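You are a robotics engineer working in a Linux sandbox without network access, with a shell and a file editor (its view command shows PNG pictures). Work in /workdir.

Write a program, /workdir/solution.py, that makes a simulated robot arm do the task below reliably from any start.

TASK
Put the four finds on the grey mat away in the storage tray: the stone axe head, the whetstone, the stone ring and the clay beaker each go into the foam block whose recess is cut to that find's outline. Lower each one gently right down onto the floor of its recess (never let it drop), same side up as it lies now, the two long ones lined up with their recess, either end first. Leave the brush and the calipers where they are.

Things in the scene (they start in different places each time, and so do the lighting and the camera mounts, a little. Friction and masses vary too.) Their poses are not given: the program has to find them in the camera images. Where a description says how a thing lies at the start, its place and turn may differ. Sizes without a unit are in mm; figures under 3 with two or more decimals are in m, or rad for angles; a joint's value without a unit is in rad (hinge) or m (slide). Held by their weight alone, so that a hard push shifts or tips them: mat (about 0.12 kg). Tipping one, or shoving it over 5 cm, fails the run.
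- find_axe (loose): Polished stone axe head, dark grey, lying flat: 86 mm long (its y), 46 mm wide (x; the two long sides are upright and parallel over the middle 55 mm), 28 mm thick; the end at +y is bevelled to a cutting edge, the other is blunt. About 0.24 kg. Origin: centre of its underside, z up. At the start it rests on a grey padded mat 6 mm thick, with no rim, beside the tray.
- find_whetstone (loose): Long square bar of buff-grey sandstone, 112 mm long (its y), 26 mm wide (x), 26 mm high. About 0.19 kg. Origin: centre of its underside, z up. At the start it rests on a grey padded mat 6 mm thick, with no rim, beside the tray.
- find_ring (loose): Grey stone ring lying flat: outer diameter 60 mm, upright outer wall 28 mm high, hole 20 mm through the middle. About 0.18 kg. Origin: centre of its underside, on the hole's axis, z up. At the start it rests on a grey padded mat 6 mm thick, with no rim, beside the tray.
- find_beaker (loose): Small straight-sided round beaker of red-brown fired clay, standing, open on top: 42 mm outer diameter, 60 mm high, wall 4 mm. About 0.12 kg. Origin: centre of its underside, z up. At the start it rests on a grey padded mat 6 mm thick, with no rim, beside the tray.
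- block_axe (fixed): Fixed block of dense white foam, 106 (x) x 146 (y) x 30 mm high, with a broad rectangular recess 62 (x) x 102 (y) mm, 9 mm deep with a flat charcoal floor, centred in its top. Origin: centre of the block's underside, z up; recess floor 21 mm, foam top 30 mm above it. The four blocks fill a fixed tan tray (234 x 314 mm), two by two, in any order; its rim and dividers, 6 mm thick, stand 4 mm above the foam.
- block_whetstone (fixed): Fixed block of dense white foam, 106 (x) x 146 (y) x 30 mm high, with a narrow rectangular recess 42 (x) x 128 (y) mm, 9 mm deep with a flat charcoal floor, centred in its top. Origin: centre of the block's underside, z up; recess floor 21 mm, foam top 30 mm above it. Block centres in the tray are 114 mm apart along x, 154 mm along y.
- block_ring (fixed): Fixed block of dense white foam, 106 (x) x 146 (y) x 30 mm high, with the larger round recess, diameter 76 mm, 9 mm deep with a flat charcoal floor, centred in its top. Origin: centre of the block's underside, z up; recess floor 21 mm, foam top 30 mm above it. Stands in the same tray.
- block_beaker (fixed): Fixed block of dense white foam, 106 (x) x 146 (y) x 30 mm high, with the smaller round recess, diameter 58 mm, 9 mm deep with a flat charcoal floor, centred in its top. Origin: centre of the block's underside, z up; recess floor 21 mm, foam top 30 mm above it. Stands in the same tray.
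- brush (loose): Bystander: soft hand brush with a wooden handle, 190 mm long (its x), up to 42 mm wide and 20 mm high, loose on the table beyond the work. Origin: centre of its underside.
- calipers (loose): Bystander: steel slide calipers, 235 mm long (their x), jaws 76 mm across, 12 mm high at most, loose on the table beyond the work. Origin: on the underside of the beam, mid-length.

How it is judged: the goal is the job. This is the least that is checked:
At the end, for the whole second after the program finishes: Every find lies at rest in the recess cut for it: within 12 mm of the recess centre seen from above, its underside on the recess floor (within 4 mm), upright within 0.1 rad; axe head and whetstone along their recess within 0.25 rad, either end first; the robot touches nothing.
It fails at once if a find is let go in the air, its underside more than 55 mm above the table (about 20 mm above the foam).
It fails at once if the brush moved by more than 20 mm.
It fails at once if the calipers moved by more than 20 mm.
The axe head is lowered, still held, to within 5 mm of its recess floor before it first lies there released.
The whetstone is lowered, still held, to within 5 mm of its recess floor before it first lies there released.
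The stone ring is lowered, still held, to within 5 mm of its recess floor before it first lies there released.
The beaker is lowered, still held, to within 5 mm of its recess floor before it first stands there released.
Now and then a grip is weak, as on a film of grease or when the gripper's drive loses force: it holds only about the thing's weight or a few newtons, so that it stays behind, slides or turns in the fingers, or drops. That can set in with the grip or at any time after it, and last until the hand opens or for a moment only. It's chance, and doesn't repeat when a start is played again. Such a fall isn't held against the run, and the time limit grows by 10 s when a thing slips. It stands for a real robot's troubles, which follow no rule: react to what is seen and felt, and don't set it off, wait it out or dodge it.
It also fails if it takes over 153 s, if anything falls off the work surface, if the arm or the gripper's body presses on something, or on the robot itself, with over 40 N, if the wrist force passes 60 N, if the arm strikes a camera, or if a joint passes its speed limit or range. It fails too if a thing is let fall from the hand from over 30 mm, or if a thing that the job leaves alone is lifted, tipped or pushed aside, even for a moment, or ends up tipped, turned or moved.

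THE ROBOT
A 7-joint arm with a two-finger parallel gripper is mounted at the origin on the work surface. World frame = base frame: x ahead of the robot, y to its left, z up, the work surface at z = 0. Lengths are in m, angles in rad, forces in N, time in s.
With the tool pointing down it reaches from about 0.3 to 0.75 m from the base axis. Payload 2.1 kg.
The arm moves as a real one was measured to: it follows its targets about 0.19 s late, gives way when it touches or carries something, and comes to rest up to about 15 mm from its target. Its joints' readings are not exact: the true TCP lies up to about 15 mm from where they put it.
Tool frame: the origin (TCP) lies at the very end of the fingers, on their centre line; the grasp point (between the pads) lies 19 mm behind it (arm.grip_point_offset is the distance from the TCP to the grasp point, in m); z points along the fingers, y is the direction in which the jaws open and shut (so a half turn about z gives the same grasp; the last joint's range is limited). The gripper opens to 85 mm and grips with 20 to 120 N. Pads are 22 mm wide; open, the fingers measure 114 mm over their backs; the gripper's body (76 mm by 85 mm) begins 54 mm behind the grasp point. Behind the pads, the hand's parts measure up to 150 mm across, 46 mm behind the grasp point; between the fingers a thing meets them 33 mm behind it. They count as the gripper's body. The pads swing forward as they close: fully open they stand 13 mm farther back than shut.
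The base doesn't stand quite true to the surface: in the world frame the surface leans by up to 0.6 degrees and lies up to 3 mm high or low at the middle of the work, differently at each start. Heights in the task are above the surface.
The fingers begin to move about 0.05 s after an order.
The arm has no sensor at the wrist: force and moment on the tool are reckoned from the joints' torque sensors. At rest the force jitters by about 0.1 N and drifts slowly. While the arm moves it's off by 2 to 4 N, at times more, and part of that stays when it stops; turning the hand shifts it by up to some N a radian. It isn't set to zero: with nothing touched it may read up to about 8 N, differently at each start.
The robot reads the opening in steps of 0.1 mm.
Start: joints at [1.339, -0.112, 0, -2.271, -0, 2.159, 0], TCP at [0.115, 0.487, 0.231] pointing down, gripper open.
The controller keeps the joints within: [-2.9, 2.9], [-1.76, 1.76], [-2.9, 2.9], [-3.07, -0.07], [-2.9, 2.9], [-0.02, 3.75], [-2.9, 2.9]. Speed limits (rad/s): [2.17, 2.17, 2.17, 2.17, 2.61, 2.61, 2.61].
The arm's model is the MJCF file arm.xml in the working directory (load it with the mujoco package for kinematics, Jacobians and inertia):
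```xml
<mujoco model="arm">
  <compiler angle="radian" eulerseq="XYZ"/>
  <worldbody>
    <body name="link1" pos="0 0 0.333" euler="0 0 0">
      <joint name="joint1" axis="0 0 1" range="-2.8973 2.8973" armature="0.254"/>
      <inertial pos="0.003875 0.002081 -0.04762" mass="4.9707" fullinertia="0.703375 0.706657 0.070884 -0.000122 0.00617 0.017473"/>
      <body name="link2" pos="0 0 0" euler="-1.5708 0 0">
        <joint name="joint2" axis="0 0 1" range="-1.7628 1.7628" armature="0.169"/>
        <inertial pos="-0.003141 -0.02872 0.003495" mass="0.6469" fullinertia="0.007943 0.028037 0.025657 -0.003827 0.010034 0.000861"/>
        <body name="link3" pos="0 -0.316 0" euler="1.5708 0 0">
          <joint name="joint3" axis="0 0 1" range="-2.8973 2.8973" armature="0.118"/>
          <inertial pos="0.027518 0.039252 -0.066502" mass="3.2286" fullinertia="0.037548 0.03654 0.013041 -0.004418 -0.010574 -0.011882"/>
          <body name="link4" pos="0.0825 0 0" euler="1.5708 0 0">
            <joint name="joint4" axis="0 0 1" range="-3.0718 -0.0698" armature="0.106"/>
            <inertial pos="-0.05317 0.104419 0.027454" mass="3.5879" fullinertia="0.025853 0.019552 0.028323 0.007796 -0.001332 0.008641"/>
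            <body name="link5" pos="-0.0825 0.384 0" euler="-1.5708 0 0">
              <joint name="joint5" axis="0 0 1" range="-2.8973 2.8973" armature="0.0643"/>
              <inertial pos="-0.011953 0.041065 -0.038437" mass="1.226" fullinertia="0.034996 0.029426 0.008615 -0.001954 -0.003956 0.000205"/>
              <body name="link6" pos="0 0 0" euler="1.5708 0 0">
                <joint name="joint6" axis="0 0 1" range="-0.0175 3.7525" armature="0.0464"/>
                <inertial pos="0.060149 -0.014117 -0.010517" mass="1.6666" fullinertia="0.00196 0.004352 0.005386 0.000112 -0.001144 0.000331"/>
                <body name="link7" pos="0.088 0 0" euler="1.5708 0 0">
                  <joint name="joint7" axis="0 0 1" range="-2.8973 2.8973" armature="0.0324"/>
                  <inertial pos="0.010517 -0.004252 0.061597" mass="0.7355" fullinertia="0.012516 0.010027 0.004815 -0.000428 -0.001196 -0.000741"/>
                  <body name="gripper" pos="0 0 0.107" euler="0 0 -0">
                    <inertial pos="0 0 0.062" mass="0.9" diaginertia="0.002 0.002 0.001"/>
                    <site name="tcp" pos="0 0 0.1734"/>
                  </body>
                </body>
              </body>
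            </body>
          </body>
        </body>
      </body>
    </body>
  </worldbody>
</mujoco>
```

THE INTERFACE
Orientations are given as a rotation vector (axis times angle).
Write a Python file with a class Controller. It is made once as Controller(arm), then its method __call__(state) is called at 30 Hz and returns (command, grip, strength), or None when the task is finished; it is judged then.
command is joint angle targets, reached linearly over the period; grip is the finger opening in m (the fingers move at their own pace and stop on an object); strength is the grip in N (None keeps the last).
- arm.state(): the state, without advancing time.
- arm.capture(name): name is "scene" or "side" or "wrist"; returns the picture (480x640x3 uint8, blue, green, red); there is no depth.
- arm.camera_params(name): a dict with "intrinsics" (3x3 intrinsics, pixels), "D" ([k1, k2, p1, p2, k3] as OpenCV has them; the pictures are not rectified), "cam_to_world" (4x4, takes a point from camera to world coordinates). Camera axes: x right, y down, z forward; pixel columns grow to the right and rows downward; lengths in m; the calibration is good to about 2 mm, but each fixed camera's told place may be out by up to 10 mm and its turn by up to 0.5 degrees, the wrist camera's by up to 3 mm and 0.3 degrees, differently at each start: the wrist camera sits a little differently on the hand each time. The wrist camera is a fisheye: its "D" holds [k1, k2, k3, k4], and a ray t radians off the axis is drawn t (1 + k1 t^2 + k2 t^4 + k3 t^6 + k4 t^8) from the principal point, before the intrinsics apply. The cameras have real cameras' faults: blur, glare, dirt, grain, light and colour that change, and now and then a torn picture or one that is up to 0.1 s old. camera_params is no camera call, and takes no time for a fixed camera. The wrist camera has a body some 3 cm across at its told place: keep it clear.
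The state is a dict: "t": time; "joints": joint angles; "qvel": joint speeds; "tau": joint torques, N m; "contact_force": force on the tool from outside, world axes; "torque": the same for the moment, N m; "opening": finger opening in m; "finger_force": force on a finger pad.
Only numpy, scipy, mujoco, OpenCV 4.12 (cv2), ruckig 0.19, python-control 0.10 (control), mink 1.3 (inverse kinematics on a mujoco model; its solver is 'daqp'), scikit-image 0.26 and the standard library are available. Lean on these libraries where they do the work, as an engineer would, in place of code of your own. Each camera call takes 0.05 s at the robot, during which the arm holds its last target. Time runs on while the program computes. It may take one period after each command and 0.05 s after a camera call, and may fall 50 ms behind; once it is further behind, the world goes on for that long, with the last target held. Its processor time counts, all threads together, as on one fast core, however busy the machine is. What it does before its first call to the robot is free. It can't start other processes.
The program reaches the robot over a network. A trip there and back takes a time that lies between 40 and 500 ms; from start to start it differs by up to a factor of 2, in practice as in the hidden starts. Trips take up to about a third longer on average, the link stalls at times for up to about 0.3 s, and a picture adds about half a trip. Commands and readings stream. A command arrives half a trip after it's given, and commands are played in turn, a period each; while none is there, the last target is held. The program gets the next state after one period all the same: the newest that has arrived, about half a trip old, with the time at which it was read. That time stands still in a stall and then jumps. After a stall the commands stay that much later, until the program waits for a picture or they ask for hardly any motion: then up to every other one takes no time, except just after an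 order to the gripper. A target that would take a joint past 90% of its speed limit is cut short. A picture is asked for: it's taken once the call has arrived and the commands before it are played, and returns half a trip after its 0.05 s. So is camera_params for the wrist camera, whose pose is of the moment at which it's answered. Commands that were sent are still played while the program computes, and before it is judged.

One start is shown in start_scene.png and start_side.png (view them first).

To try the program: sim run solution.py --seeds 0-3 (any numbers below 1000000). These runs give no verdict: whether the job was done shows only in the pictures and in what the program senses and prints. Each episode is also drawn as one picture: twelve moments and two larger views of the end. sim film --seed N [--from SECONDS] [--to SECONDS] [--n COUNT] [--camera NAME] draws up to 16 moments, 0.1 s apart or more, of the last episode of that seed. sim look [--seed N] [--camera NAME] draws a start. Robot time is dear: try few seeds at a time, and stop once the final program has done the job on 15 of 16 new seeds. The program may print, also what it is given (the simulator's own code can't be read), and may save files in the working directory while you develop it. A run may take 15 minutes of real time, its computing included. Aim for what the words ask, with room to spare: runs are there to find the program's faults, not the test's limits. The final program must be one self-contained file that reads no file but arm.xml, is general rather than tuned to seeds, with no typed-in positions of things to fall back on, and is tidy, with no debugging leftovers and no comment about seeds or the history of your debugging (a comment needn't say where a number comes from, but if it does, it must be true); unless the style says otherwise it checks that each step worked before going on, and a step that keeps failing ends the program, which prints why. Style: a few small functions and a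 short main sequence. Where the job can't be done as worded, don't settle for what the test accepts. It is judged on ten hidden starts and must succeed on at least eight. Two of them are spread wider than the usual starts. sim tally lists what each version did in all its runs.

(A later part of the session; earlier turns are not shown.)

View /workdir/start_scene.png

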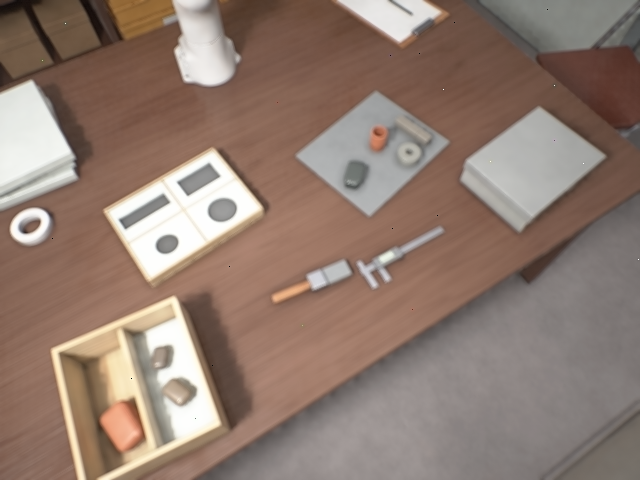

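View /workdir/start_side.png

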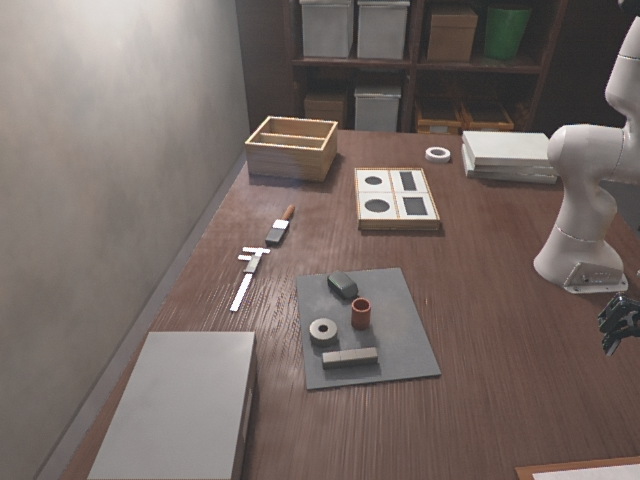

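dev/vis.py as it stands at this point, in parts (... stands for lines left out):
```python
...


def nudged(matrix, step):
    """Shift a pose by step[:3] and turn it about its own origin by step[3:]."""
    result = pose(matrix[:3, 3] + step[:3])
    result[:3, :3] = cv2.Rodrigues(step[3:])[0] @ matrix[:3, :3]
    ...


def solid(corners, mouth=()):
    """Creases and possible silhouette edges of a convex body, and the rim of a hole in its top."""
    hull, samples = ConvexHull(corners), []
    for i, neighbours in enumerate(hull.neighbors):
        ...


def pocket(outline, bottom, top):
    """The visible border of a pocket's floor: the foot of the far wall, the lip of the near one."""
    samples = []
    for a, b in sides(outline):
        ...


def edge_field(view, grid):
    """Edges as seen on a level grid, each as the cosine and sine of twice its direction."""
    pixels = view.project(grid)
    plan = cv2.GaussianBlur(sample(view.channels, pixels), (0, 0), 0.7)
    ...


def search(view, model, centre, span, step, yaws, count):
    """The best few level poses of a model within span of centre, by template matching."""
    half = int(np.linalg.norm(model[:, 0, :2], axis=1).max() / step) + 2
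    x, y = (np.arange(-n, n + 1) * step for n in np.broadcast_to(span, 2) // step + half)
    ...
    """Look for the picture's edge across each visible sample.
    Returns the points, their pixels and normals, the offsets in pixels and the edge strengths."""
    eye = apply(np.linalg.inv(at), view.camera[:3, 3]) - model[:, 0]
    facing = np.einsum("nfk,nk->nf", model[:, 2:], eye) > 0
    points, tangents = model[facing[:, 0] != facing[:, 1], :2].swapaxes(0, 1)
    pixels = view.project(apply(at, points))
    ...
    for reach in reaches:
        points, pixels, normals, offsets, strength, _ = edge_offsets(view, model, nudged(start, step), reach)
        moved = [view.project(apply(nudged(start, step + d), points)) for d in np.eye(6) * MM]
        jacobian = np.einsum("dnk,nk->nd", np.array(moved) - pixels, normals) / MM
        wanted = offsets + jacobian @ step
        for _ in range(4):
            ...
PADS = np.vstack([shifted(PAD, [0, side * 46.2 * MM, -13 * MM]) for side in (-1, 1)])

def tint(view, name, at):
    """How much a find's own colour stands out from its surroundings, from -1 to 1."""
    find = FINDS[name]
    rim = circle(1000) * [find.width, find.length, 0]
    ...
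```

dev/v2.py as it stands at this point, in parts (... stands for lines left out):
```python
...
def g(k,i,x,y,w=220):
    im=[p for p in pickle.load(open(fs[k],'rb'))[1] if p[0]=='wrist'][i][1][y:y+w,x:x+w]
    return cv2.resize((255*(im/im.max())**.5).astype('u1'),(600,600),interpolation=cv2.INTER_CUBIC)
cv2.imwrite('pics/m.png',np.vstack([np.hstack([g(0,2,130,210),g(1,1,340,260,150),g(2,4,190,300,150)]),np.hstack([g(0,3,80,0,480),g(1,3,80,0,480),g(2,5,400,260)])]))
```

```bash
cd /workdir; cat > solution.py <<'E'
"""Put the four finds away in the storage tray.

The fixed cameras only aim the wrist camera. That camera then measures each find and recess from
close by, relative to the hand, by fitting edge models, so that the arm's own errors cancel.
Motions are generators that yield one command per period.
"""
import itertools
from collections import namedtuple

import cv2
import mink
import mujoco
import numpy as np
from scipy.spatial import ConvexHull
from scipy.spatial.distance import cdist
from scipy.spatial.transform import Rotation
from skimage.feature import peak_local_max

cv2.setNumThreads(1)

MM, DT = 1e-3, 1 / 30
UP = np.array([0.0, 0.0, 1.0])
DOWN = np.diag([1.0, -1.0, -1.0, 1.0])      # turns an upright frame into a tool frame
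OPEN, STRENGTH, ATTEMPTS = 85 * MM, 50, 4
MAT_TOP, FLOOR, FOAM_TOP, RIM_TOP = 6 * MM, 21 * MM, 30 * MM, 34 * MM
CELLS = np.array([[-57, -77, 0], [57, -77, 0], [-57, 77, 0], [57, 77, 0]]) * MM

# How far a first guess may be off: x, y, z and the turns about those axes.
ON_TABLE = (.02, .02, .001, .001, .001, .2)
LEVEL = (.01, .01, .002, .003, .003, .2)
NEARLY_LEVEL = (.01, .01, .01, .005, .005, .1)
TILTED = (.005, .005, .003, .1, .1, .1)


class Setback(Exception):
    """A step did not work."""


def require(condition, reason):
    if not condition:
        raise Setback(reason)


# ---------------------------------------------------------------- poses (4x4 matrices)

def pose(position, yaw=0.0):
    matrix = np.eye(4)
    matrix[:2, :2] = [[np.cos(yaw), -np.sin(yaw)], [np.sin(yaw), np.cos(yaw)]]
    matrix[:3, 3] = position
    return matrix


def apply(matrix, points):
    return points @ matrix[:3, :3].T + matrix[:3, 3]


def relative(frame, matrix):
    return np.linalg.solve(frame, matrix)


def nudged(matrix, step):
    """Shift a pose by step[:3] and turn it about its own origin by step[3:]."""
    result = pose(matrix[:3, 3] + step[:3])
    result[:3, :3] = cv2.Rodrigues(step[3:])[0] @ matrix[:3, :3]
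    return result


def step_between(start, goal):
    turn = Rotation.from_matrix(goal[:3, :3] @ start[:3, :3].T)
    return np.r_[goal[:3, 3] - start[:3, 3], turn.as_rotvec()]


def raised(matrix, height):
    return pose(UP * height) @ matrix


def yaw_of(matrix):
    return np.arctan2(matrix[1, 0], matrix[0, 0])


def unit(vectors):
    return vectors / (np.linalg.norm(vectors, axis=-1, keepdims=True) + 1e-12)


def hand_at(position, yaw):
    """A downward tool pose; of the two equivalent turns, the one nearer the wrist's mid-range."""
    bearing = np.arctan2(position[1], position[0])
    return pose(position, bearing + (yaw - bearing + np.pi / 2) % np.pi - np.pi / 2) @ DOWN


# ---------------------------------------------------------------- edge models
# A model is an array of edge samples: (point, tangent, normal of one face, normal of the other).
# A sample shows when just one of its two faces looks at the camera.

def rectangle(x, y):
    return np.array([[-x, -y, 0], [x, -y, 0], [x, y, 0], [-x, y, 0]]) * MM / 2


def circle(diameter):
    angle = np.linspace(0, 2 * np.pi, 32, endpoint=False)
    return np.c_[np.cos(angle), np.sin(angle), 0 * angle] * diameter * MM / 2


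def prism(outline, height):
    return np.vstack([outline, outline + UP * height * MM])


def sides(outline):
    return zip(outline, np.roll(outline, -1, axis=0))


def edge(a, b, face=UP, other=-UP, spacing=3 * MM):
    count = max(1, round(np.linalg.norm(b - a) / spacing))
    return [(a + (b - a) * (i + 0.5) / count, unit(b - a), face, other) for i in range(count)]


def solid(corners, mouth=()):
    """Creases and possible silhouette edges of a convex body, and the rim of a hole in its top."""
    hull, edges = ConvexHull(corners), [edge(a, b) for a, b in sides(mouth)]
    for i, neighbours in enumerate(hull.neighbors):
        for j in neighbours[neighbours > i]:
            a, b = corners[np.intersect1d(hull.simplices[i], hull.simplices[j])]
            face, other = sorted(hull.equations[[i, j], :3], key=lambda normal: -normal[2])
            if face @ other < 0.999:
                crease = face @ other < 0.5 and face[2] > 0.5
                edges.append(edge(a, b, face, 0 * UP if crease else other))
    return np.vstack(edges)


def pocket(outline, bottom, top):
    """The visible border of a pocket's floor: the foot of the far wall, the lip of the near one."""
    return np.vstack([edge(a + UP * z, b + UP * z, face, np.cross(UP, unit(b - a)), 6 * MM)
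                      for a, b in sides(outline) for z, face in ((top, UP), (bottom, -UP))])


def in_cells(models):
    return np.vstack([model + np.outer([1, 0, 0, 0], cell) for model, cell in zip(models, CELLS)])


AXE_HALF = np.array([[15, -43, 0], [15, -43, 24], [23, -31, 0], [23, -31, 28], [23, 18, 28],
                     [23, 24, 0], [23, 24, 23], [15, 43, 6]]) * MM

# size: width, length, height; hold: height of the finger tips above the underside;
# yaws: the turns that look different; tint: its colour as weights of blue, green, red.
Find = namedtuple("Find", "model size hold yaws tint recess")
FINDS = {
    "beaker": Find(solid(prism(circle(42), 60), circle(34) + UP * 60 * MM), (.042, .042, .060), .030,
                   [0.0], (0, -1, 1), pocket(circle(58), FLOOR, FOAM_TOP)),
    "ring": Find(solid(prism(circle(60), 28), circle(20) + UP * 28 * MM), (.060, .060, .028), .013,
                 [0.0], (-3, 3, 0), pocket(circle(76), FLOOR, FOAM_TOP)),
    "whetstone": Find(solid(prism(rectangle(26, 112), 26)), (.026, .112, .026), .013,
                      np.radians(range(0, 180, 5)), (-3, 3, 0), pocket(rectangle(42, 128), FLOOR, FOAM_TOP)),
    "axe": Find(solid(np.vstack([AXE_HALF, AXE_HALF * [-1, 1, 1]])), (.046, .086, .028), .013,
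                np.radians(range(0, 360, 9)), (-1, 3, -2), pocket(rectangle(62, 102), FLOOR, FOAM_TOP)),
}
FRAME = in_cells([pocket(rectangle(108, 148), FOAM_TOP, RIM_TOP)[::2]] * 4)
ANY_TRAY = np.vstack([FRAME] + [in_cells([find.recess] * 4) for find in FINDS.values()])
MAT = np.vstack([edge(a, b) for a, b in sides(rectangle(270, 330) + UP * MAT_TOP)])
PAD_OUTLINE = np.array([[-11, 49, -13], [-11, 42.7, -13], [11, 42.7, -13], [11, 42.7, -33]]) * MM
OPEN_PADS = np.vstack([edge(a, b, spacing=MM) for side in (-1, 1)
                       for a, b in itertools.pairwise(PAD_OUTLINE * [1, side, 1])])


def recesses(order):
    return in_cells([FINDS[name].recess for name in order])


def pad_setback(opening):
    """How far the finger tips stand behind the TCP, as they swing on their links."""
    return 0.057 - np.sqrt(0.057 ** 2 - (opening / 2 - 0.006) ** 2)


def hand_parts(opening):
    """Convex bodies in the tool frame that cover the hand in the wrist picture."""
    y, z = opening / MM / 2 - 1.5, 2 - pad_setback(opening) / MM
    pad = [(13, y, y + 10, z), (13, y, y + 22, z - 40)]
    links = [(14, y, y + 24, z - 38), (19, y, y + 30, z - 48), (19, 10, 66, -88)]
    palm = [(19, 0, 24, -79), (19, 0, 24, -90)]
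    return [np.array([(sx * x, sy * y, z) for x, *ys, z in part for y in ys for sx in (-1, 1)]) * MM
            for part in (pad, links, palm) for sy in (-1, 1)]


# ---------------------------------------------------------------- seeing

class View:
    """One picture, levelled for exposure and haze, with its camera."""

    def __init__(self, picture, params):
        self.K, self.D, self.camera = (np.array(params[k]) for k in ("intrinsics", "D", "cam_to_world"))
        smooth = cv2.GaussianBlur(np.float32(picture), (0, 0), 1.0)
        black, white = np.percentile(smooth[::4, ::4], [1, 97])
        self.image = np.float32(np.sqrt(np.maximum(smooth - black, 0) / (white - black + 1) + 0.04))
        self.channels = cv2.transform(self.image, np.array([[.3, .4, .3], [-2, 1, 1], [0, -1, 1]]))
        grain = np.linalg.norm(self.channels[1::4] - self.channels[::4], axis=2)
        self.noise = np.clip(1.5 * np.median(grain), 0.005, 0.02)
        self.clear = np.zeros(picture.shape[:2], np.float32)
        self.clear[6:-6, 6:-6] = 1

    def project(self, points):
        local = ((points - self.camera[:3, 3]) @ self.camera[:3, :3]).reshape(-1, 1, 3)
        flat = np.clip(local[..., :2] / np.maximum(local[..., 2:], MM), -0.9, 0.9)
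        if len(self.D) == 4:
            pixels = cv2.fisheye.distortPoints(flat, self.K, self.D)
        else:
            pixels = cv2.projectPoints(cv2.convertPointsToHomogeneous(flat), 0 * UP, 0 * UP, self.K, self.D)[0]
        return pixels.reshape(*points.shape[:-1], 2)

    def hide(self, corners):
        cv2.fillConvexPoly(self.clear, cv2.convexHull(np.int32(self.project(corners))), 0)


def sample(image, pixels):
    return cv2.remap(image, np.float32(pixels), None, cv2.INTER_LINEAR)


def edge_field(view, grid):
    """Edges as seen on a level grid, each as the cosine and sine of twice its direction."""
    pixels = view.project(grid)
    plan = cv2.GaussianBlur(sample(view.channels, pixels), (0, 0), 0.7)
    gx, gy = (cv2.Sobel(plan, -1, dx, 1 - dx, scale=1 / 8) for dx in (1, 0))
    weight = cv2.erode(sample(view.clear, pixels), None) / ((gx * gx + gy * gy).sum(2) + (2 * view.noise) ** 2)
    field = np.float32(np.dstack([(gy * gy - gx * gx).sum(2), -2 * (gx * gy).sum(2)]) * weight[..., None])
    return field - cv2.blur(field, (15, 15))


def search(view, model, centre, span, step, yaws, count):
    """The best few level poses of a model within span of centre, by template matching."""
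    half = int(np.linalg.norm(model[:, 0, :2], axis=1).max() / step) + 2
    x, y = (np.arange(-n, n + 1) * step for n in np.broadcast_to(span, 2) // step + half)
    grid = np.dstack([*np.meshgrid(x, y), np.zeros((len(y), len(x)))]) + centre
    model = model[abs(model[:, 1, 2]) < 0.8]
    levels = model[:, 0, 2].min(), model[:, 0, 2].max()
    field = np.dstack([edge_field(view, grid + UP * z) for z in levels])
    upper = model[:, 0, 2] > np.mean(levels)
    scores = []
    for yaw in yaws:
        column, row = np.rint(apply(pose(0, yaw), model[:, 0])[:, :2].T / step).astype(int) + half
        angle = 2 * (np.arctan2(model[:, 1, 1], model[:, 1, 0]) + yaw)
        template = np.zeros((2 * half + 1, 2 * half + 1, 4), np.float32)
        for k, part in enumerate((np.cos(angle), np.sin(angle))):
            np.add.at(template, (row, column, 2 * upper + k), part * (1 + upper))
        scores.append(cv2.matchTemplate(field, template, cv2.TM_CCORR))
    score, turn = np.max(scores, axis=0), np.argmax(scores, axis=0)
    spots = peak_local_max(score, min_distance=2, num_peaks=count, exclude_border=False)
    return [pose(grid[i + half, j + half], yaws[turn[i, j]]) for i, j in spots] or [pose(centre)]


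def edge_offsets(view, model, at, reach):
    """Look for the picture's edge across each sample that faces the camera. Returns the points,
    their pixels and normals, the edges' offsets and strengths, and which samples are in sight."""
    eye = relative(at, view.camera)[:3, 3] - model[:, 0]
    facing = np.einsum("nfk,nk->nf", model[:, 2:], eye) > 0
    points, tangents = model[facing[:, 0] != facing[:, 1], :2].swapaxes(0, 1)
    pixels = view.project(apply(at, points))
    along = unit(view.project(apply(at, points + MM * tangents)) - pixels)
    normals = along[:, ::-1] * [1, -1]
    steps = np.arange(-int(2 * reach) - 2, int(2 * reach) + 3)
    line = pixels[:, None] + steps[:, None] * normals[:, None]
    profile = np.mean([sample(view.channels, line + s * along[:, None]) for s in (-2, 0, 2)], axis=0)
    slope = np.linalg.norm(np.gradient(profile, axis=1), axis=2)
    left, middle, right = slope[:, :-2], slope[:, 1:-1], slope[:, 2:]
    offsets = steps[1:-1] + np.clip((right - left) / (2 * abs(2 * middle - left - right) + 1e-9), -.5, .5)
    clear = sample(view.clear, line)[:, 1:-1] > 0.99
    strength = (middle > np.maximum(left, right)) * clear * middle ** 2 / (middle ** 2 + (1.5 * view.noise) ** 2)
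    best = np.arange(len(points)), np.argmax(strength * np.exp(-0.5 * (offsets / reach) ** 2), axis=1)
    return points, pixels, normals, offsets[best], strength[best], clear[:, len(steps) // 2 - 1]


def support(view, model, at):
    """Share of the model's edges in sight that the picture confirms."""
    *_, offsets, strength, seen = edge_offsets(view, model, at, 1.5)
    return np.mean(seen * strength * np.exp(-0.5 * (offsets / 1.5) ** 2)) / max(seen.mean(), 0.3)


def refine(view, model, start, spread, reaches=(5, 4, 3, 2, 1.5, 1.5)):
    """Fit a pose to the picture's edges by robust least squares, narrowing the reach each round."""
    step = np.zeros(6)
    for reach in reaches:
        points, pixels, normals, offsets, strength, _ = edge_offsets(view, model, nudged(start, step), reach)
        moved = view.project(np.array([apply(nudged(start, step + d), points) for d in np.eye(6) * MM]))
        jacobian = np.einsum("dnk,nk->nd", moved - pixels, normals) / MM
        wanted = offsets + jacobian @ step
        for _ in range(4):
            weighted = jacobian.T * 0.3 * strength / (1 + ((wanted - jacobian @ step) / (0.6 * reach)) ** 2)
            step = np.linalg.solve(weighted @ jacobian + np.diag(np.power(spread, -2)), weighted @ wanted)
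    return nudged(start, step)


def tint(view, find, at):
    """How much a find's own colour stands out from its surroundings, from -1 to 1."""
    rim = circle(1000) * find.size + UP * find.size[2]
    inside, outside = (np.median(sample(view.image, view.project(apply(at, ring[None]))), axis=(0, 1))
                       for ring in (rim * [.8, .8, 1], rim + circle(50)))
    return np.tanh(15 * (unit(inside) - unit(outside)) @ find.tint)


def identify(view, name, guesses, spread):
    """The pose of a find, from the guess that best fits its edges and colour."""
    find = FINDS[name]
    fits = [refine(view, find.model, guess, spread) for guess in guesses]
    scores = [support(view, find.model, at) + 0.15 * tint(view, find, at) for at in fits]
    require(max(scores, default=0) > 0.4, f"cannot see the {name}")
    return fits[np.argmax(scores)]


def guesses_near(view, name, centre, span, count):
    return search(view, FINDS[name].model, centre, span, 2 * MM, FINDS[name].yaws, count)


def find_tray_and_mat(views):
    """Rough poses of the tray and the mat, and the order of the blocks, from the fixed cameras."""
    trays, mats = [], []
    workspace = [0.52, 0, 0], (0.28, 0.56), 6 * MM, np.radians(range(0, 180, 5)), 3
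    for view in views:
        for at in search(view, ANY_TRAY, *workspace):
            at = refine(view, ANY_TRAY, at, ON_TABLE, (3, 2))
            order = max(itertools.permutations(FINDS), key=lambda o: support(view, recesses(o), at))
            at = refine(view, recesses(order), at, ON_TABLE)
            trays.append((support(view, recesses(order), at), at, order))
        for at in search(view, MAT, *workspace):
            at = refine(view, MAT, at, ON_TABLE)
            mats.append((support(view, MAT, at), at))
    score, tray, order = max(trays, key=lambda fit: fit[0])
    require(score > 0.55, "cannot see the tray")
    score, mat = max(mats, key=lambda fit: fit[0] * (np.linalg.norm((fit[1] - tray)[:2, 3]) > 0.2))
    require(score > 0.5, "cannot see the mat")
    return tray, order, mat


# ---------------------------------------------------------------- planning

def body(name, at):
    return apply(at, FINDS[name].model[:, 0])


def plan_grasp(name, places):
    """The grasp that leaves the fingers most room among the other finds: (room, tool pose, opening)."""
    find, at = FINDS[name], places[name]
    others = np.vstack([body(other, places[other]) for other in places if other != name])[:, :2]
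    position = apply(at, UP * (find.hold - pad_setback(find.size[0])))
    bearing = np.arctan2(position[1], position[0])
    yaws = [yaw_of(at) + np.pi / 2] if len(find.yaws) > 1 else bearing + np.radians(range(-75, 91, 15))
    options = []
    for yaw, gap in itertools.product(yaws, (11 * MM, 8 * MM, 5 * MM)):
        hand = hand_at(position, yaw)
        fingers = np.vstack([circle(24) * [1.2, .5, 0] + [0, side * (find.size[0] / 2 + gap + 6 * MM), 0]
                             for side in (-1, 1)])
        room = cdist(apply(hand, fingers)[:, :2], others).min()
        merit = min(room, gap) + 0.2 * min(room, 25 * MM) - 0.5 * MM * abs(np.sin(yaw - bearing))
        options.append((merit, hand, find.size[0] + 2 * gap))
    return max(options, key=lambda option: option[0])


def carry_height(name, places, tray, goal):
    """Height of a find's underside that clears the tray and the finds along its way."""
    way = np.linspace(places[name][:2, 3], goal[:2, 3], 40)
    reach = np.hypot(*FINDS[name].size[:2]) / 2 + 25 * MM
    bodies = [body(other, at) for other, at in places.items() if other != name]
    tops = [points[:, 2].max() for points in bodies if cdist(way, points[:, :2]).min() < reach]
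    return max([tray[2, 3] + RIM_TOP, *tops]) + 22 * MM


# ---------------------------------------------------------------- the robot

class Robot:
    """Tool motions, with a trim that takes out the arm's sag and friction, and the wrist camera."""

    def __init__(self, arm):
        self.arm = arm
        model = mujoco.MjModel.from_xml_path("arm.xml")
        self.planned, self.measured = mink.Configuration(model), mink.Configuration(model)
        self.task = mink.FrameTask("tcp", "site", position_cost=1.0, orientation_cost=0.3)
        self.posture = mink.PostureTask(model, cost=[0, 0, 0.03, 0, 0, 0, 0])
        self.state = arm.state()
        self.planned.update(np.array(self.state["joints"]))
        self.posture.set_target_from_configuration(self.planned)
        self.target, self.trim, self.grip = self.hand(), np.zeros(6), OPEN
        self.camera = arm.camera_params("wrist")
        self.mount = relative(self.hand(), self.camera["cam_to_world"])
        self.held_width = None

    def hand(self):
        self.measured.update(np.array(self.state["joints"]))
        return self.measured.get_transform_frame_to_world("tcp", "site").as_matrix()

    def look(self, hide_hand=True):
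        picture = self.arm.capture("wrist")
        self.state = self.arm.state()
        view = View(picture, {**self.camera, "cam_to_world": self.hand() @ self.mount})
        for part in hand_parts(self.state["opening"]) if hide_hand else ():
            view.hide(apply(self.hand(), part))
        return view

    def step(self, trim_axes=0):
        """Command the target for one period and trim the given axes. Returns the pose error."""
        self.task.set_target(mink.SE3.from_matrix(nudged(self.target, self.trim)))
        for _ in range(2):
            velocity = mink.solve_ik(self.planned, [self.task, self.posture], DT, "daqp", damping=1e-4)
            self.planned.integrate_inplace(velocity, DT)
        before = self.state["t"]
        yield self.planned.q, self.grip, STRENGTH
        error = step_between(self.hand(), self.target)
        if self.state["t"] > before:
            scale = np.repeat([MM, 0.003], 3)
            rate = 1.5 * error + 2.5 * scale * np.tanh(error / scale)
            self.trim = np.clip(self.trim + DT * rate * trim_axes, -25 * scale, 25 * scale)
        require(self.held_width is None or self.state["opening"] > self.held_width - 6 * MM, "it left the fingers")
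        return error

    def wait(self, seconds):
        end = self.state["t"] + seconds
        while self.state["t"] < end:
            yield from self.step()

    def rest(self):
        """Wait until the arm stands still."""
        for _ in range(15):
            before = self.hand()
            yield from self.wait(0.12)
            if abs(step_between(before, self.hand()) * np.repeat([1, 0.2], 3)).max() < 0.2 * MM:
                return

    def move(self, goal, speed=0.3):
        start, step = self.target, step_between(self.target, goal)
        seconds = 0.45 + max(np.linalg.norm(step[:3]) / speed, np.linalg.norm(step[3:]) / (3.3 * speed))
        for u in np.linspace(0, 1, int(seconds / DT))[1:]:
            self.target = nudged(start, step * u * u * (3 - 2 * u))
            yield from self.step()

    def settle(self, tolerance=1.2 * MM):
        """Trim until the tool is on its target."""
        yield from self.wait(0.25)
        for _ in range(75):
            error = yield from self.step(trim_axes=1)
            if abs(error * np.repeat([1, 0.12], 3)).max() < tolerance:
                return
        require(abs(error[:3]).max() < tolerance + 3 * MM, "the arm does not reach its target")

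    def stop_at(self, goal, speed=0.3):
        yield from self.move(goal, speed)
        yield from self.settle(3 * MM)
        yield from self.rest()

    def lower(self, depth, speed):
        """Go straight down by depth, or until something pushes back. Returns whether it did."""
        pushes = []
        for _ in range(int(depth / speed / DT)):
            self.target = raised(self.target, -speed * DT)
            yield from self.step(trim_axes=np.array([1, 1, 0, 1, 1, 1]))
            pushes.append(self.state["contact_force"][2])
            if len(pushes) > 12 and np.mean(pushes[-3:]) > np.median(pushes[:-8][:40]) + 5:
                return True
        return False

    def set_fingers(self, opening):
        self.grip, self.held_width = opening, None
        yield from self.wait(0.35)
        for _ in range(15):
            before = self.state["opening"]
            yield from self.wait(0.15)
            if abs(self.state["opening"] - before) < 0.25 * MM:
                return


# ---------------------------------------------------------------- the job

class Controller:
    def __init__(self, arm):
        self.robot = Robot(arm)
        self.places = {}
        self.tray = self.order = None
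        self.commands = self.main()

    def __call__(self, state):
        self.robot.state = state
        return next(self.commands, None)

    def main(self):
        try:
            yield from self.persist("survey", self.survey)
            waiting = list(FINDS)
            while waiting:
                name = max(waiting, key=lambda n: (n == "beaker", plan_grasp(n, self.places)[0]))
                yield from self.persist(name, lambda: self.put_away(name))
                waiting.remove(name)
            print("All four finds are in their recesses.")
        except Setback as reason:
            print(f"Stopped: {reason}")

    def persist(self, label, action):
        for _ in range(ATTEMPTS):
            try:
                return (yield from action())
            except Setback as reason:
                print(f"{self.robot.state['t']:.1f} s, {label}: {reason}")
        raise Setback(f"{label} failed {ATTEMPTS} times")

    def put_away(self, name):
        grasp, opening = yield from self.aim(name)
        yield from self.pick(name, grasp, opening)
        yield from self.carry(name)
        yield from self.place(name)
        yield from self.verify(name)

    def survey(self):
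        robot = self.robot
        views = [View(robot.arm.capture(name), robot.arm.camera_params(name)) for name in ("scene", "side")]
        self.tray, self.order, mat = find_tray_and_mat(views)
        yield from robot.stop_at(hand_at(self.tray[:3, 3], yaw_of(self.tray)) @ pose([-.085, 0, -.22]))
        view = robot.look(hide_hand=False)
        pads = refine(view, OPEN_PADS, robot.hand(), (.003, .003, .002, 1e-4, 1e-4, 1e-4), (8, 6, 4, 3, 2, 1.5))
        robot.mount = relative(pads, view.camera)
        self.measure_tray(robot.look(), 50 * MM)
        yield from robot.stop_at(hand_at(mat[:3, 3], yaw_of(mat)) @ pose([.02, 0, -.32]))
        view = robot.look()
        guess = search(view, MAT, mat[:3, 3], 50 * MM, 3 * MM, [yaw_of(mat)], 1)[0]
        mat = refine(view, MAT, guess, NEARLY_LEVEL, (10, 8, 6, 4, 3, 2, 1.5))
        for name in FINDS:
            guesses = [at for at in guesses_near(view, name, apply(mat, UP * MAT_TOP), 0.18, 40)
                       if np.all(abs(relative(mat, at)[:2, 3]) < MAT[:, 0, :2].max(0) - 15 * MM)]
            self.places[name] = identify(view, name, guesses[:8], ON_TABLE)
            view.hide(body(name, self.places[name]))

    def measure_tray(self, view, span):
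        model = np.vstack([FRAME, recesses(self.order)])
        yaws = yaw_of(self.tray) + np.array([-.025, 0, .025])
        fits = [refine(view, model, guess, NEARLY_LEVEL, (8, 6, 4, 3, 2, 1.5))
                for guess in [self.tray] + search(view, model, self.tray[:3, 3], span, 2.5 * MM, yaws, 2)]
        best = max(fits, key=lambda at: support(view, model, at))
        require(support(view, model, best) > 0.25, "cannot see the tray from the hand")
        self.tray = best

    def recess(self, name):
        return self.tray @ pose(CELLS[self.order.index(name)] + UP * FLOOR)

    def aim(self, name):
        robot = self.robot
        grasp = plan_grasp(name, self.places)[1]
        robot.grip = OPEN
        yield from robot.move(raised(grasp, self.tray[2, 3] + 0.11 - grasp[2, 3]))
        yield from robot.stop_at(raised(grasp, 55 * MM))
        view = robot.look()
        guesses = guesses_near(view, name, self.places[name][:3, 3], 20 * MM, 4)
        self.places[name] = identify(view, name, guesses + [self.places[name]], LEVEL)
        _, better, opening = plan_grasp(name, self.places)
        if len(FINDS[name].yaws) == 1:
            better[:3, :3] = grasp[:3, :3]
        return better if better[:3, 0] @ grasp[:3, 0] > 0 else better @ pose(0, np.pi), opening

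    def pick(self, name, grasp, opening):
        robot, find = self.robot, FINDS[name]
        depth = find.size[2] - find.hold + 8 * MM
        robot.grip = opening
        yield from robot.move(raised(grasp, depth))
        yield from robot.settle()
        require(not (yield from robot.lower(depth, 0.04)), "the fingers met something on the way down")
        robot.target = grasp
        yield from robot.settle(MM)
        yield from robot.set_fingers(0.0)
        require(abs(robot.state["opening"] - find.size[0]) < 4 * MM, "the fingers did not close on it")
        robot.held_width = find.size[0]
        self.in_hand = relative(robot.hand(), self.places[name])
        self.in_hand[1, 3] = 0

    def hand_for(self, name):
        """The tool pose that sets the held find on the floor of its recess."""
        recess, hand = self.recess(name), self.robot.target
        if len(FINDS[name].yaws) == 1:
            return pose(recess[:3, 3], yaw_of(hand @ self.in_hand)) @ np.linalg.inv(self.in_hand)
        options = [pose(recess[:3, 3], yaw_of(recess) + turn) @ np.linalg.inv(self.in_hand) for turn in (0, np.pi)]
        return max(options, key=lambda option: option[:3, 0] @ hand[:3, 0])

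    def carry(self, name):
        robot, recess = self.robot, self.recess(name)
        height = carry_height(name, self.places, self.tray, recess)
        yield from robot.move(raised(robot.target, height - self.places[name][2, 3]), 0.12)
        yield from robot.settle(4 * MM)
        goal = self.hand_for(name)
        yield from robot.move(raised(goal, height - recess[2, 3]), 0.22)
        yield from robot.stop_at(raised(goal, 28 * MM), 0.12)

    def place(self, name):
        robot, find = self.robot, FINDS[name]
        view = robot.look()
        held = refine(view, find.model, robot.hand() @ self.in_hand, (.003, .003, .002, .01, .01, .02))
        self.in_hand = relative(robot.hand(), held)
        view.hide(body(name, held))
        self.measure_tray(view, 20 * MM)
        goal = self.hand_for(name)
        yield from robot.move(raised(goal, 16 * MM))
        yield from robot.settle()
        require((yield from robot.lower(35 * MM, 0.015)), "did not feel the floor of the recess")
        robot.target = raised(robot.target, 7 * MM)
        yield from robot.wait(0.3)
        require(robot.hand()[2, 3] - goal[2, 3] < 5 * MM, "it stopped above the floor of the recess")
        yield from robot.set_fingers(find.size[0] + 18 * MM)
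        self.places[name] = robot.hand() @ self.in_hand

    def verify(self, name):
        robot = self.robot
        yield from robot.move(raised(robot.target, self.tray[2, 3] + 0.12 - robot.target[2, 3]), 0.15)
        yield from robot.set_fingers(OPEN)
        view = robot.look()
        self.measure_tray(view, 10 * MM)
        self.places[name] = identify(view, name, [self.places[name]], LEVEL)
E
cat > dev/hook.py <<'E'

# ======== development recorder
import pickle as _pk, time as _tm
np.set_printoptions(precision=1,suppress=True,linewidth=170)
_R={'pics':[],'log':[],'calls':[]}
_C=Controller; _ctl=[None]
def _f(T): return np.r_[T[:3,3]*1e3, T[:2,2]*1e3, np.degrees(yaw_of(T))]
_vi=View.__init__
def _vinit(s,p,c):
    _vi(s,p,c); r=_ctl[0].robot; s.id=len(_R['pics']); _R['pics'].append(dict(im=p,cam=c,hand=r.hand(),st=r.state,phase=_R.get('phase'),fits=[],mount=r.mount.copy(),tray=_ctl[0].tray,order=_ctl[0].order,places=dict(_ctl[0].places),in_hand=getattr(_ctl[0],'in_hand',None)))
View.__init__=_vinit
_id=identify
def identify(view,name,*a,**k):
    at=_id(view,name,*a,**k); _R['pics'][view.id]['fits'].append((name,at))
    if _VERB or _R['phase'][0]=='verify': print('    id',name,_f(at),'sup %.2f tint %.2f'%(support(view,FINDS[name].model,at),tint(view,FINDS[name],at)),'IN RECESS '+str(_f(relative(_ctl[0].recess(name),at))) if _R['phase'][0]=='verify' else '')
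    return at
_lo=Robot.lower
def _lower(s,*a,**k):
    r=yield from _lo(s,*a,**k); c=_ctl[0]
    if _R['phase'][0]=='place': print('    touch',_R['phase'][1],r,_f(relative(c.recess(_R['phase'][1]),s.hand()@c.in_hand)),'inhand',_f(c.in_hand))
    return r
Robot.lower=_lower
class Controller(_C):
    def __init__(s,arm):
        _ctl[0]=s; super().__init__(arm); s.m0=s.robot.mount.copy()
    def measure_tray(s,view,*a):
        super().measure_tray(view,*a); _R['pics'][view.id]['fits'].append(('tray',s.tray))
        if _VERB: print('    tray',_f(s.tray),'%.2f'%support(view,np.vstack([FRAME,recesses(s.order)]),s.tray))
    def save(s): _pk.dump(_R,open(f'data/run_{_SEED}.pk','wb'))
    def __call__(s,st):
        try: r=super().__call__(st)
        except Exception: s.save(); raise
        if r is not None: _R['log'].append((st,s.robot.hand(),s.robot.target,s.robot.trim.copy(),r[1],_R.get('phase')))
        else: print('mount',(s.robot.mount-s.m0)[:3,3]*1e3)
        if r is None or len(_R['log'])%450==0: s.save()
        return r
def _wrap(n):
    f=getattr(_C,n)
    def g(s,*a):
        _R['phase']=(n,a[0] if a else None)
        if _VERB: print('%.1f'%s.robot.state['t'],*_R['phase'],'open %.1f ff %.0f'%(s.robot.state['opening']*1e3,s.robot.state['finger_force']),_f(s.in_hand) if n=='carry' else '')
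        return (yield from f(s,*a))
    setattr(Controller,n,g)
for _n in ('survey','aim','pick','carry','place','verify','recover','relocate','set_down','stand_up'):
    if hasattr(_C,_n): _wrap(_n)
E
cat > dev/run.sh <<'E'
#!/bin/bash
# usage: run.sh verbose seed...
cd /workdir; v=$1; shift
one(){ (cat solution.py; echo "_SEED=$2;_VERB=$1"; cat dev/hook.py $EXTRA) > dev/rec_$2.py; sim run dev/rec_$2.py --seeds $2 > data/out_$2.txt 2>&1; rm dev/rec_$2.py; }
export -f one; printf '%s\n' "$@" | xargs -P 3 -I{} bash -c "one $v {}"
for s in "$@"; do cat data/out_$s.txt; done
E
cat > dev/show.py <<'E'
import sys,pickle; sys.path.insert(0,'.')
from solution import *
def mk(p,hide=True):
    v=View(p['im'],p['cam'])
    if len(v.D)==4 and hide:
        for x in hand_parts(p['st']['opening']): v.hide(apply(p['hand'],x))
    return v
def draw(im,v,model,at,c=(0,255,0)):
    e=edge_offsets(v,model,at,1)
    for p in e[1][e[5]]: cv2.circle(im,tuple(np.rint(p).astype(int)),1,c,-1)
def base(v):
    o=np.clip((v.image-.2)*280,0,255).astype('u1'); cv2.drawContours(o,cv2.findContours(v.clear.astype('u1'),1,1)[0],-1,(255,80,0)); return o
def sheet(out,n=3,f='pics/m.png'):
    out=out+[0*out[0]]*(-len(out)%n); cv2.imwrite(f,np.vstack([np.hstack(out[i:i+n]) for i in range(0,len(out),n)]))
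if __name__=='__main__':
    R=pickle.load(open(f'data/run_{sys.argv[1]}.pk','rb')); out=[]
    for i in ([int(a) for a in sys.argv[2:]] or range(2,len(R['pics']))):
        p=R['pics'][i]; v=mk(p); o=base(v)
        for n,at in p['fits']: draw(o,v,np.vstack([FRAME,recesses(p['order'])]) if n=='tray' else FINDS[n].model,at,(0,0,255) if n=='tray' else (0,255,0))
        if p['st']['opening']>.084 and len(v.D)==4: draw(o,mk(p,False),OPEN_PADS,p['hand'],(0,255,255))
        cv2.putText(o,f"{i} {p['phase']} {p['st']['t']:.1f}",(10,25),0,.7,(0,255,255),2); out.append(o)
    sheet(out,3 if len(out)<10 else 4)
E
chmod +x dev/run.sh; time dev/run.sh 1 0; python dev/show.py 0
```

View /workdir/pics/m.png

```text
seed 0: ran (95.74 s, 2.67 s of it while the program computed)
  peaks (forces smoothed over 0.04 s; joint_speed as a share of its limit): {'wrist_N': 9.16, 'joint_speed': 0.38}
  printed:
    0.1 survey None open 85.4 ff 0 
        tray [543.8 166.7  18.4  -8.4   2.  172.3] 0.75
        id beaker [ 613.1 -330.1   14.9   -0.1    0.     2.8] sup 0.76 tint 0.98 
        id ring [ 567.  -201.7   14.5    0.     0.     1.3] sup 0.77 tint 0.77 
        id whetstone [ 445.2 -370.7   14.5    0.     0.    29.1] sup 0.58 tint 0.89 
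        id axe [ 512.3 -306.9   15.    -0.1   -0.  -177.6] sup 0.64 tint 0.54 
    9.4 aim beaker open 85.0 ff 0 
        id beaker [ 607.4 -323.5   13.5   -0.4    1.2    7. ] sup 0.72 tint 0.97 
    13.6 pick beaker open 85.0 ff 0 
    21.1 carry beaker open 41.3 ff 51 [ -2.5   0.   27.5   2.9   1.3 -35.3]
    28.4 place beaker open 41.3 ff 51 
        tray [541.2 165.3  15.   -2.8  -0.9 172.1] 0.66
        touch beaker True [   1.5    1.6    0.2   -3.1    2.2 -164.9] inhand [ -2.4   0.3  28.2 -11.6  -5.1 -35.3]
    33.7 verify beaker open 60.0 ff 0 
        tray [542.7 163.9  14.   -9.1  -0.3 172.2] 0.67
        id beaker [608.1 231.4  35.4  -1.2  -4.7  19.2] sup 0.81 tint 0.98 IN RECESS [   1.2    1.2   -0.2   -8.5    3.2 -153. ]
    35.6 aim ring open 85.0 ff 0 
        id ring [ 566.8 -192.1   12.2   -0.5    0.7    3.3] sup 0.80 tint 0.82 
    40.0 pick ring open 85.0 ff 0 
    44.6 carry ring open 58.7 ff 54 [-0.5  0.   7.1  2.5  0.8 -8.1]
    51.3 place ring open 58.7 ff 54 
        tray [541.7 169.4  15.3 -10.8   1.4 172.7] 0.57
        touch ring True [   0.6    0.4    0.4   -6.3    3.5 -169.2] inhand [-0.1  0.2  6.7 -7.7 -4.  -8. ]
    57.9 verify ring open 77.9 ff 0 
        tray [543.7 168.   15.4 -13.4   0.1 172.4] 0.73
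        id ring [497.9 252.2  37.   -8.8  -4.2   1.7] sup 0.74 tint 0.35 IN RECESS [  -0.8   -0.5    1.2   -5.1    3.6 -170.8]
    59.7 aim axe open 85.0 ff 0 
        id axe [ 508.7 -301.    11.3    0.5   -0.9 -176.8] sup 0.70 tint 0.54 
    64.7 pick axe open 85.0 ff 0 
    71.6 carry axe open 44.9 ff 53 [-2.   0.   9.5  3.1 -2.5 90. ]
    78.0 place axe open 44.9 ff 53 
        tray [537.1 167.5  16.7  -2.3   0.4 172.7] 0.64
        touch axe False [-1.8 -0.5 -2.9  0.9  3.7 -0.1] inhand [-3.1 -0.6  9.4 -0.7 -6.  90. ]
    83.8 s, axe: did not feel the floor of the recess
    83.8 aim axe open 44.9 ff 53 
    88.3 s, axe: cannot see the axe
    88.3 aim axe open 85.0 ff 0 
    91.4 s, axe: cannot see the axe
    91.4 aim axe open 85.0 ff 0 
    94.2 s, axe: cannot see the axe
    Stopped: axe failed 4 times
    mount [-1.  -0.6  1.3]
seed 0 drawn, picture: /workdir/pics/film_24_0.png
1 run

real	2m36.954s
user	0m0.058s
sys	0m0.027s
```

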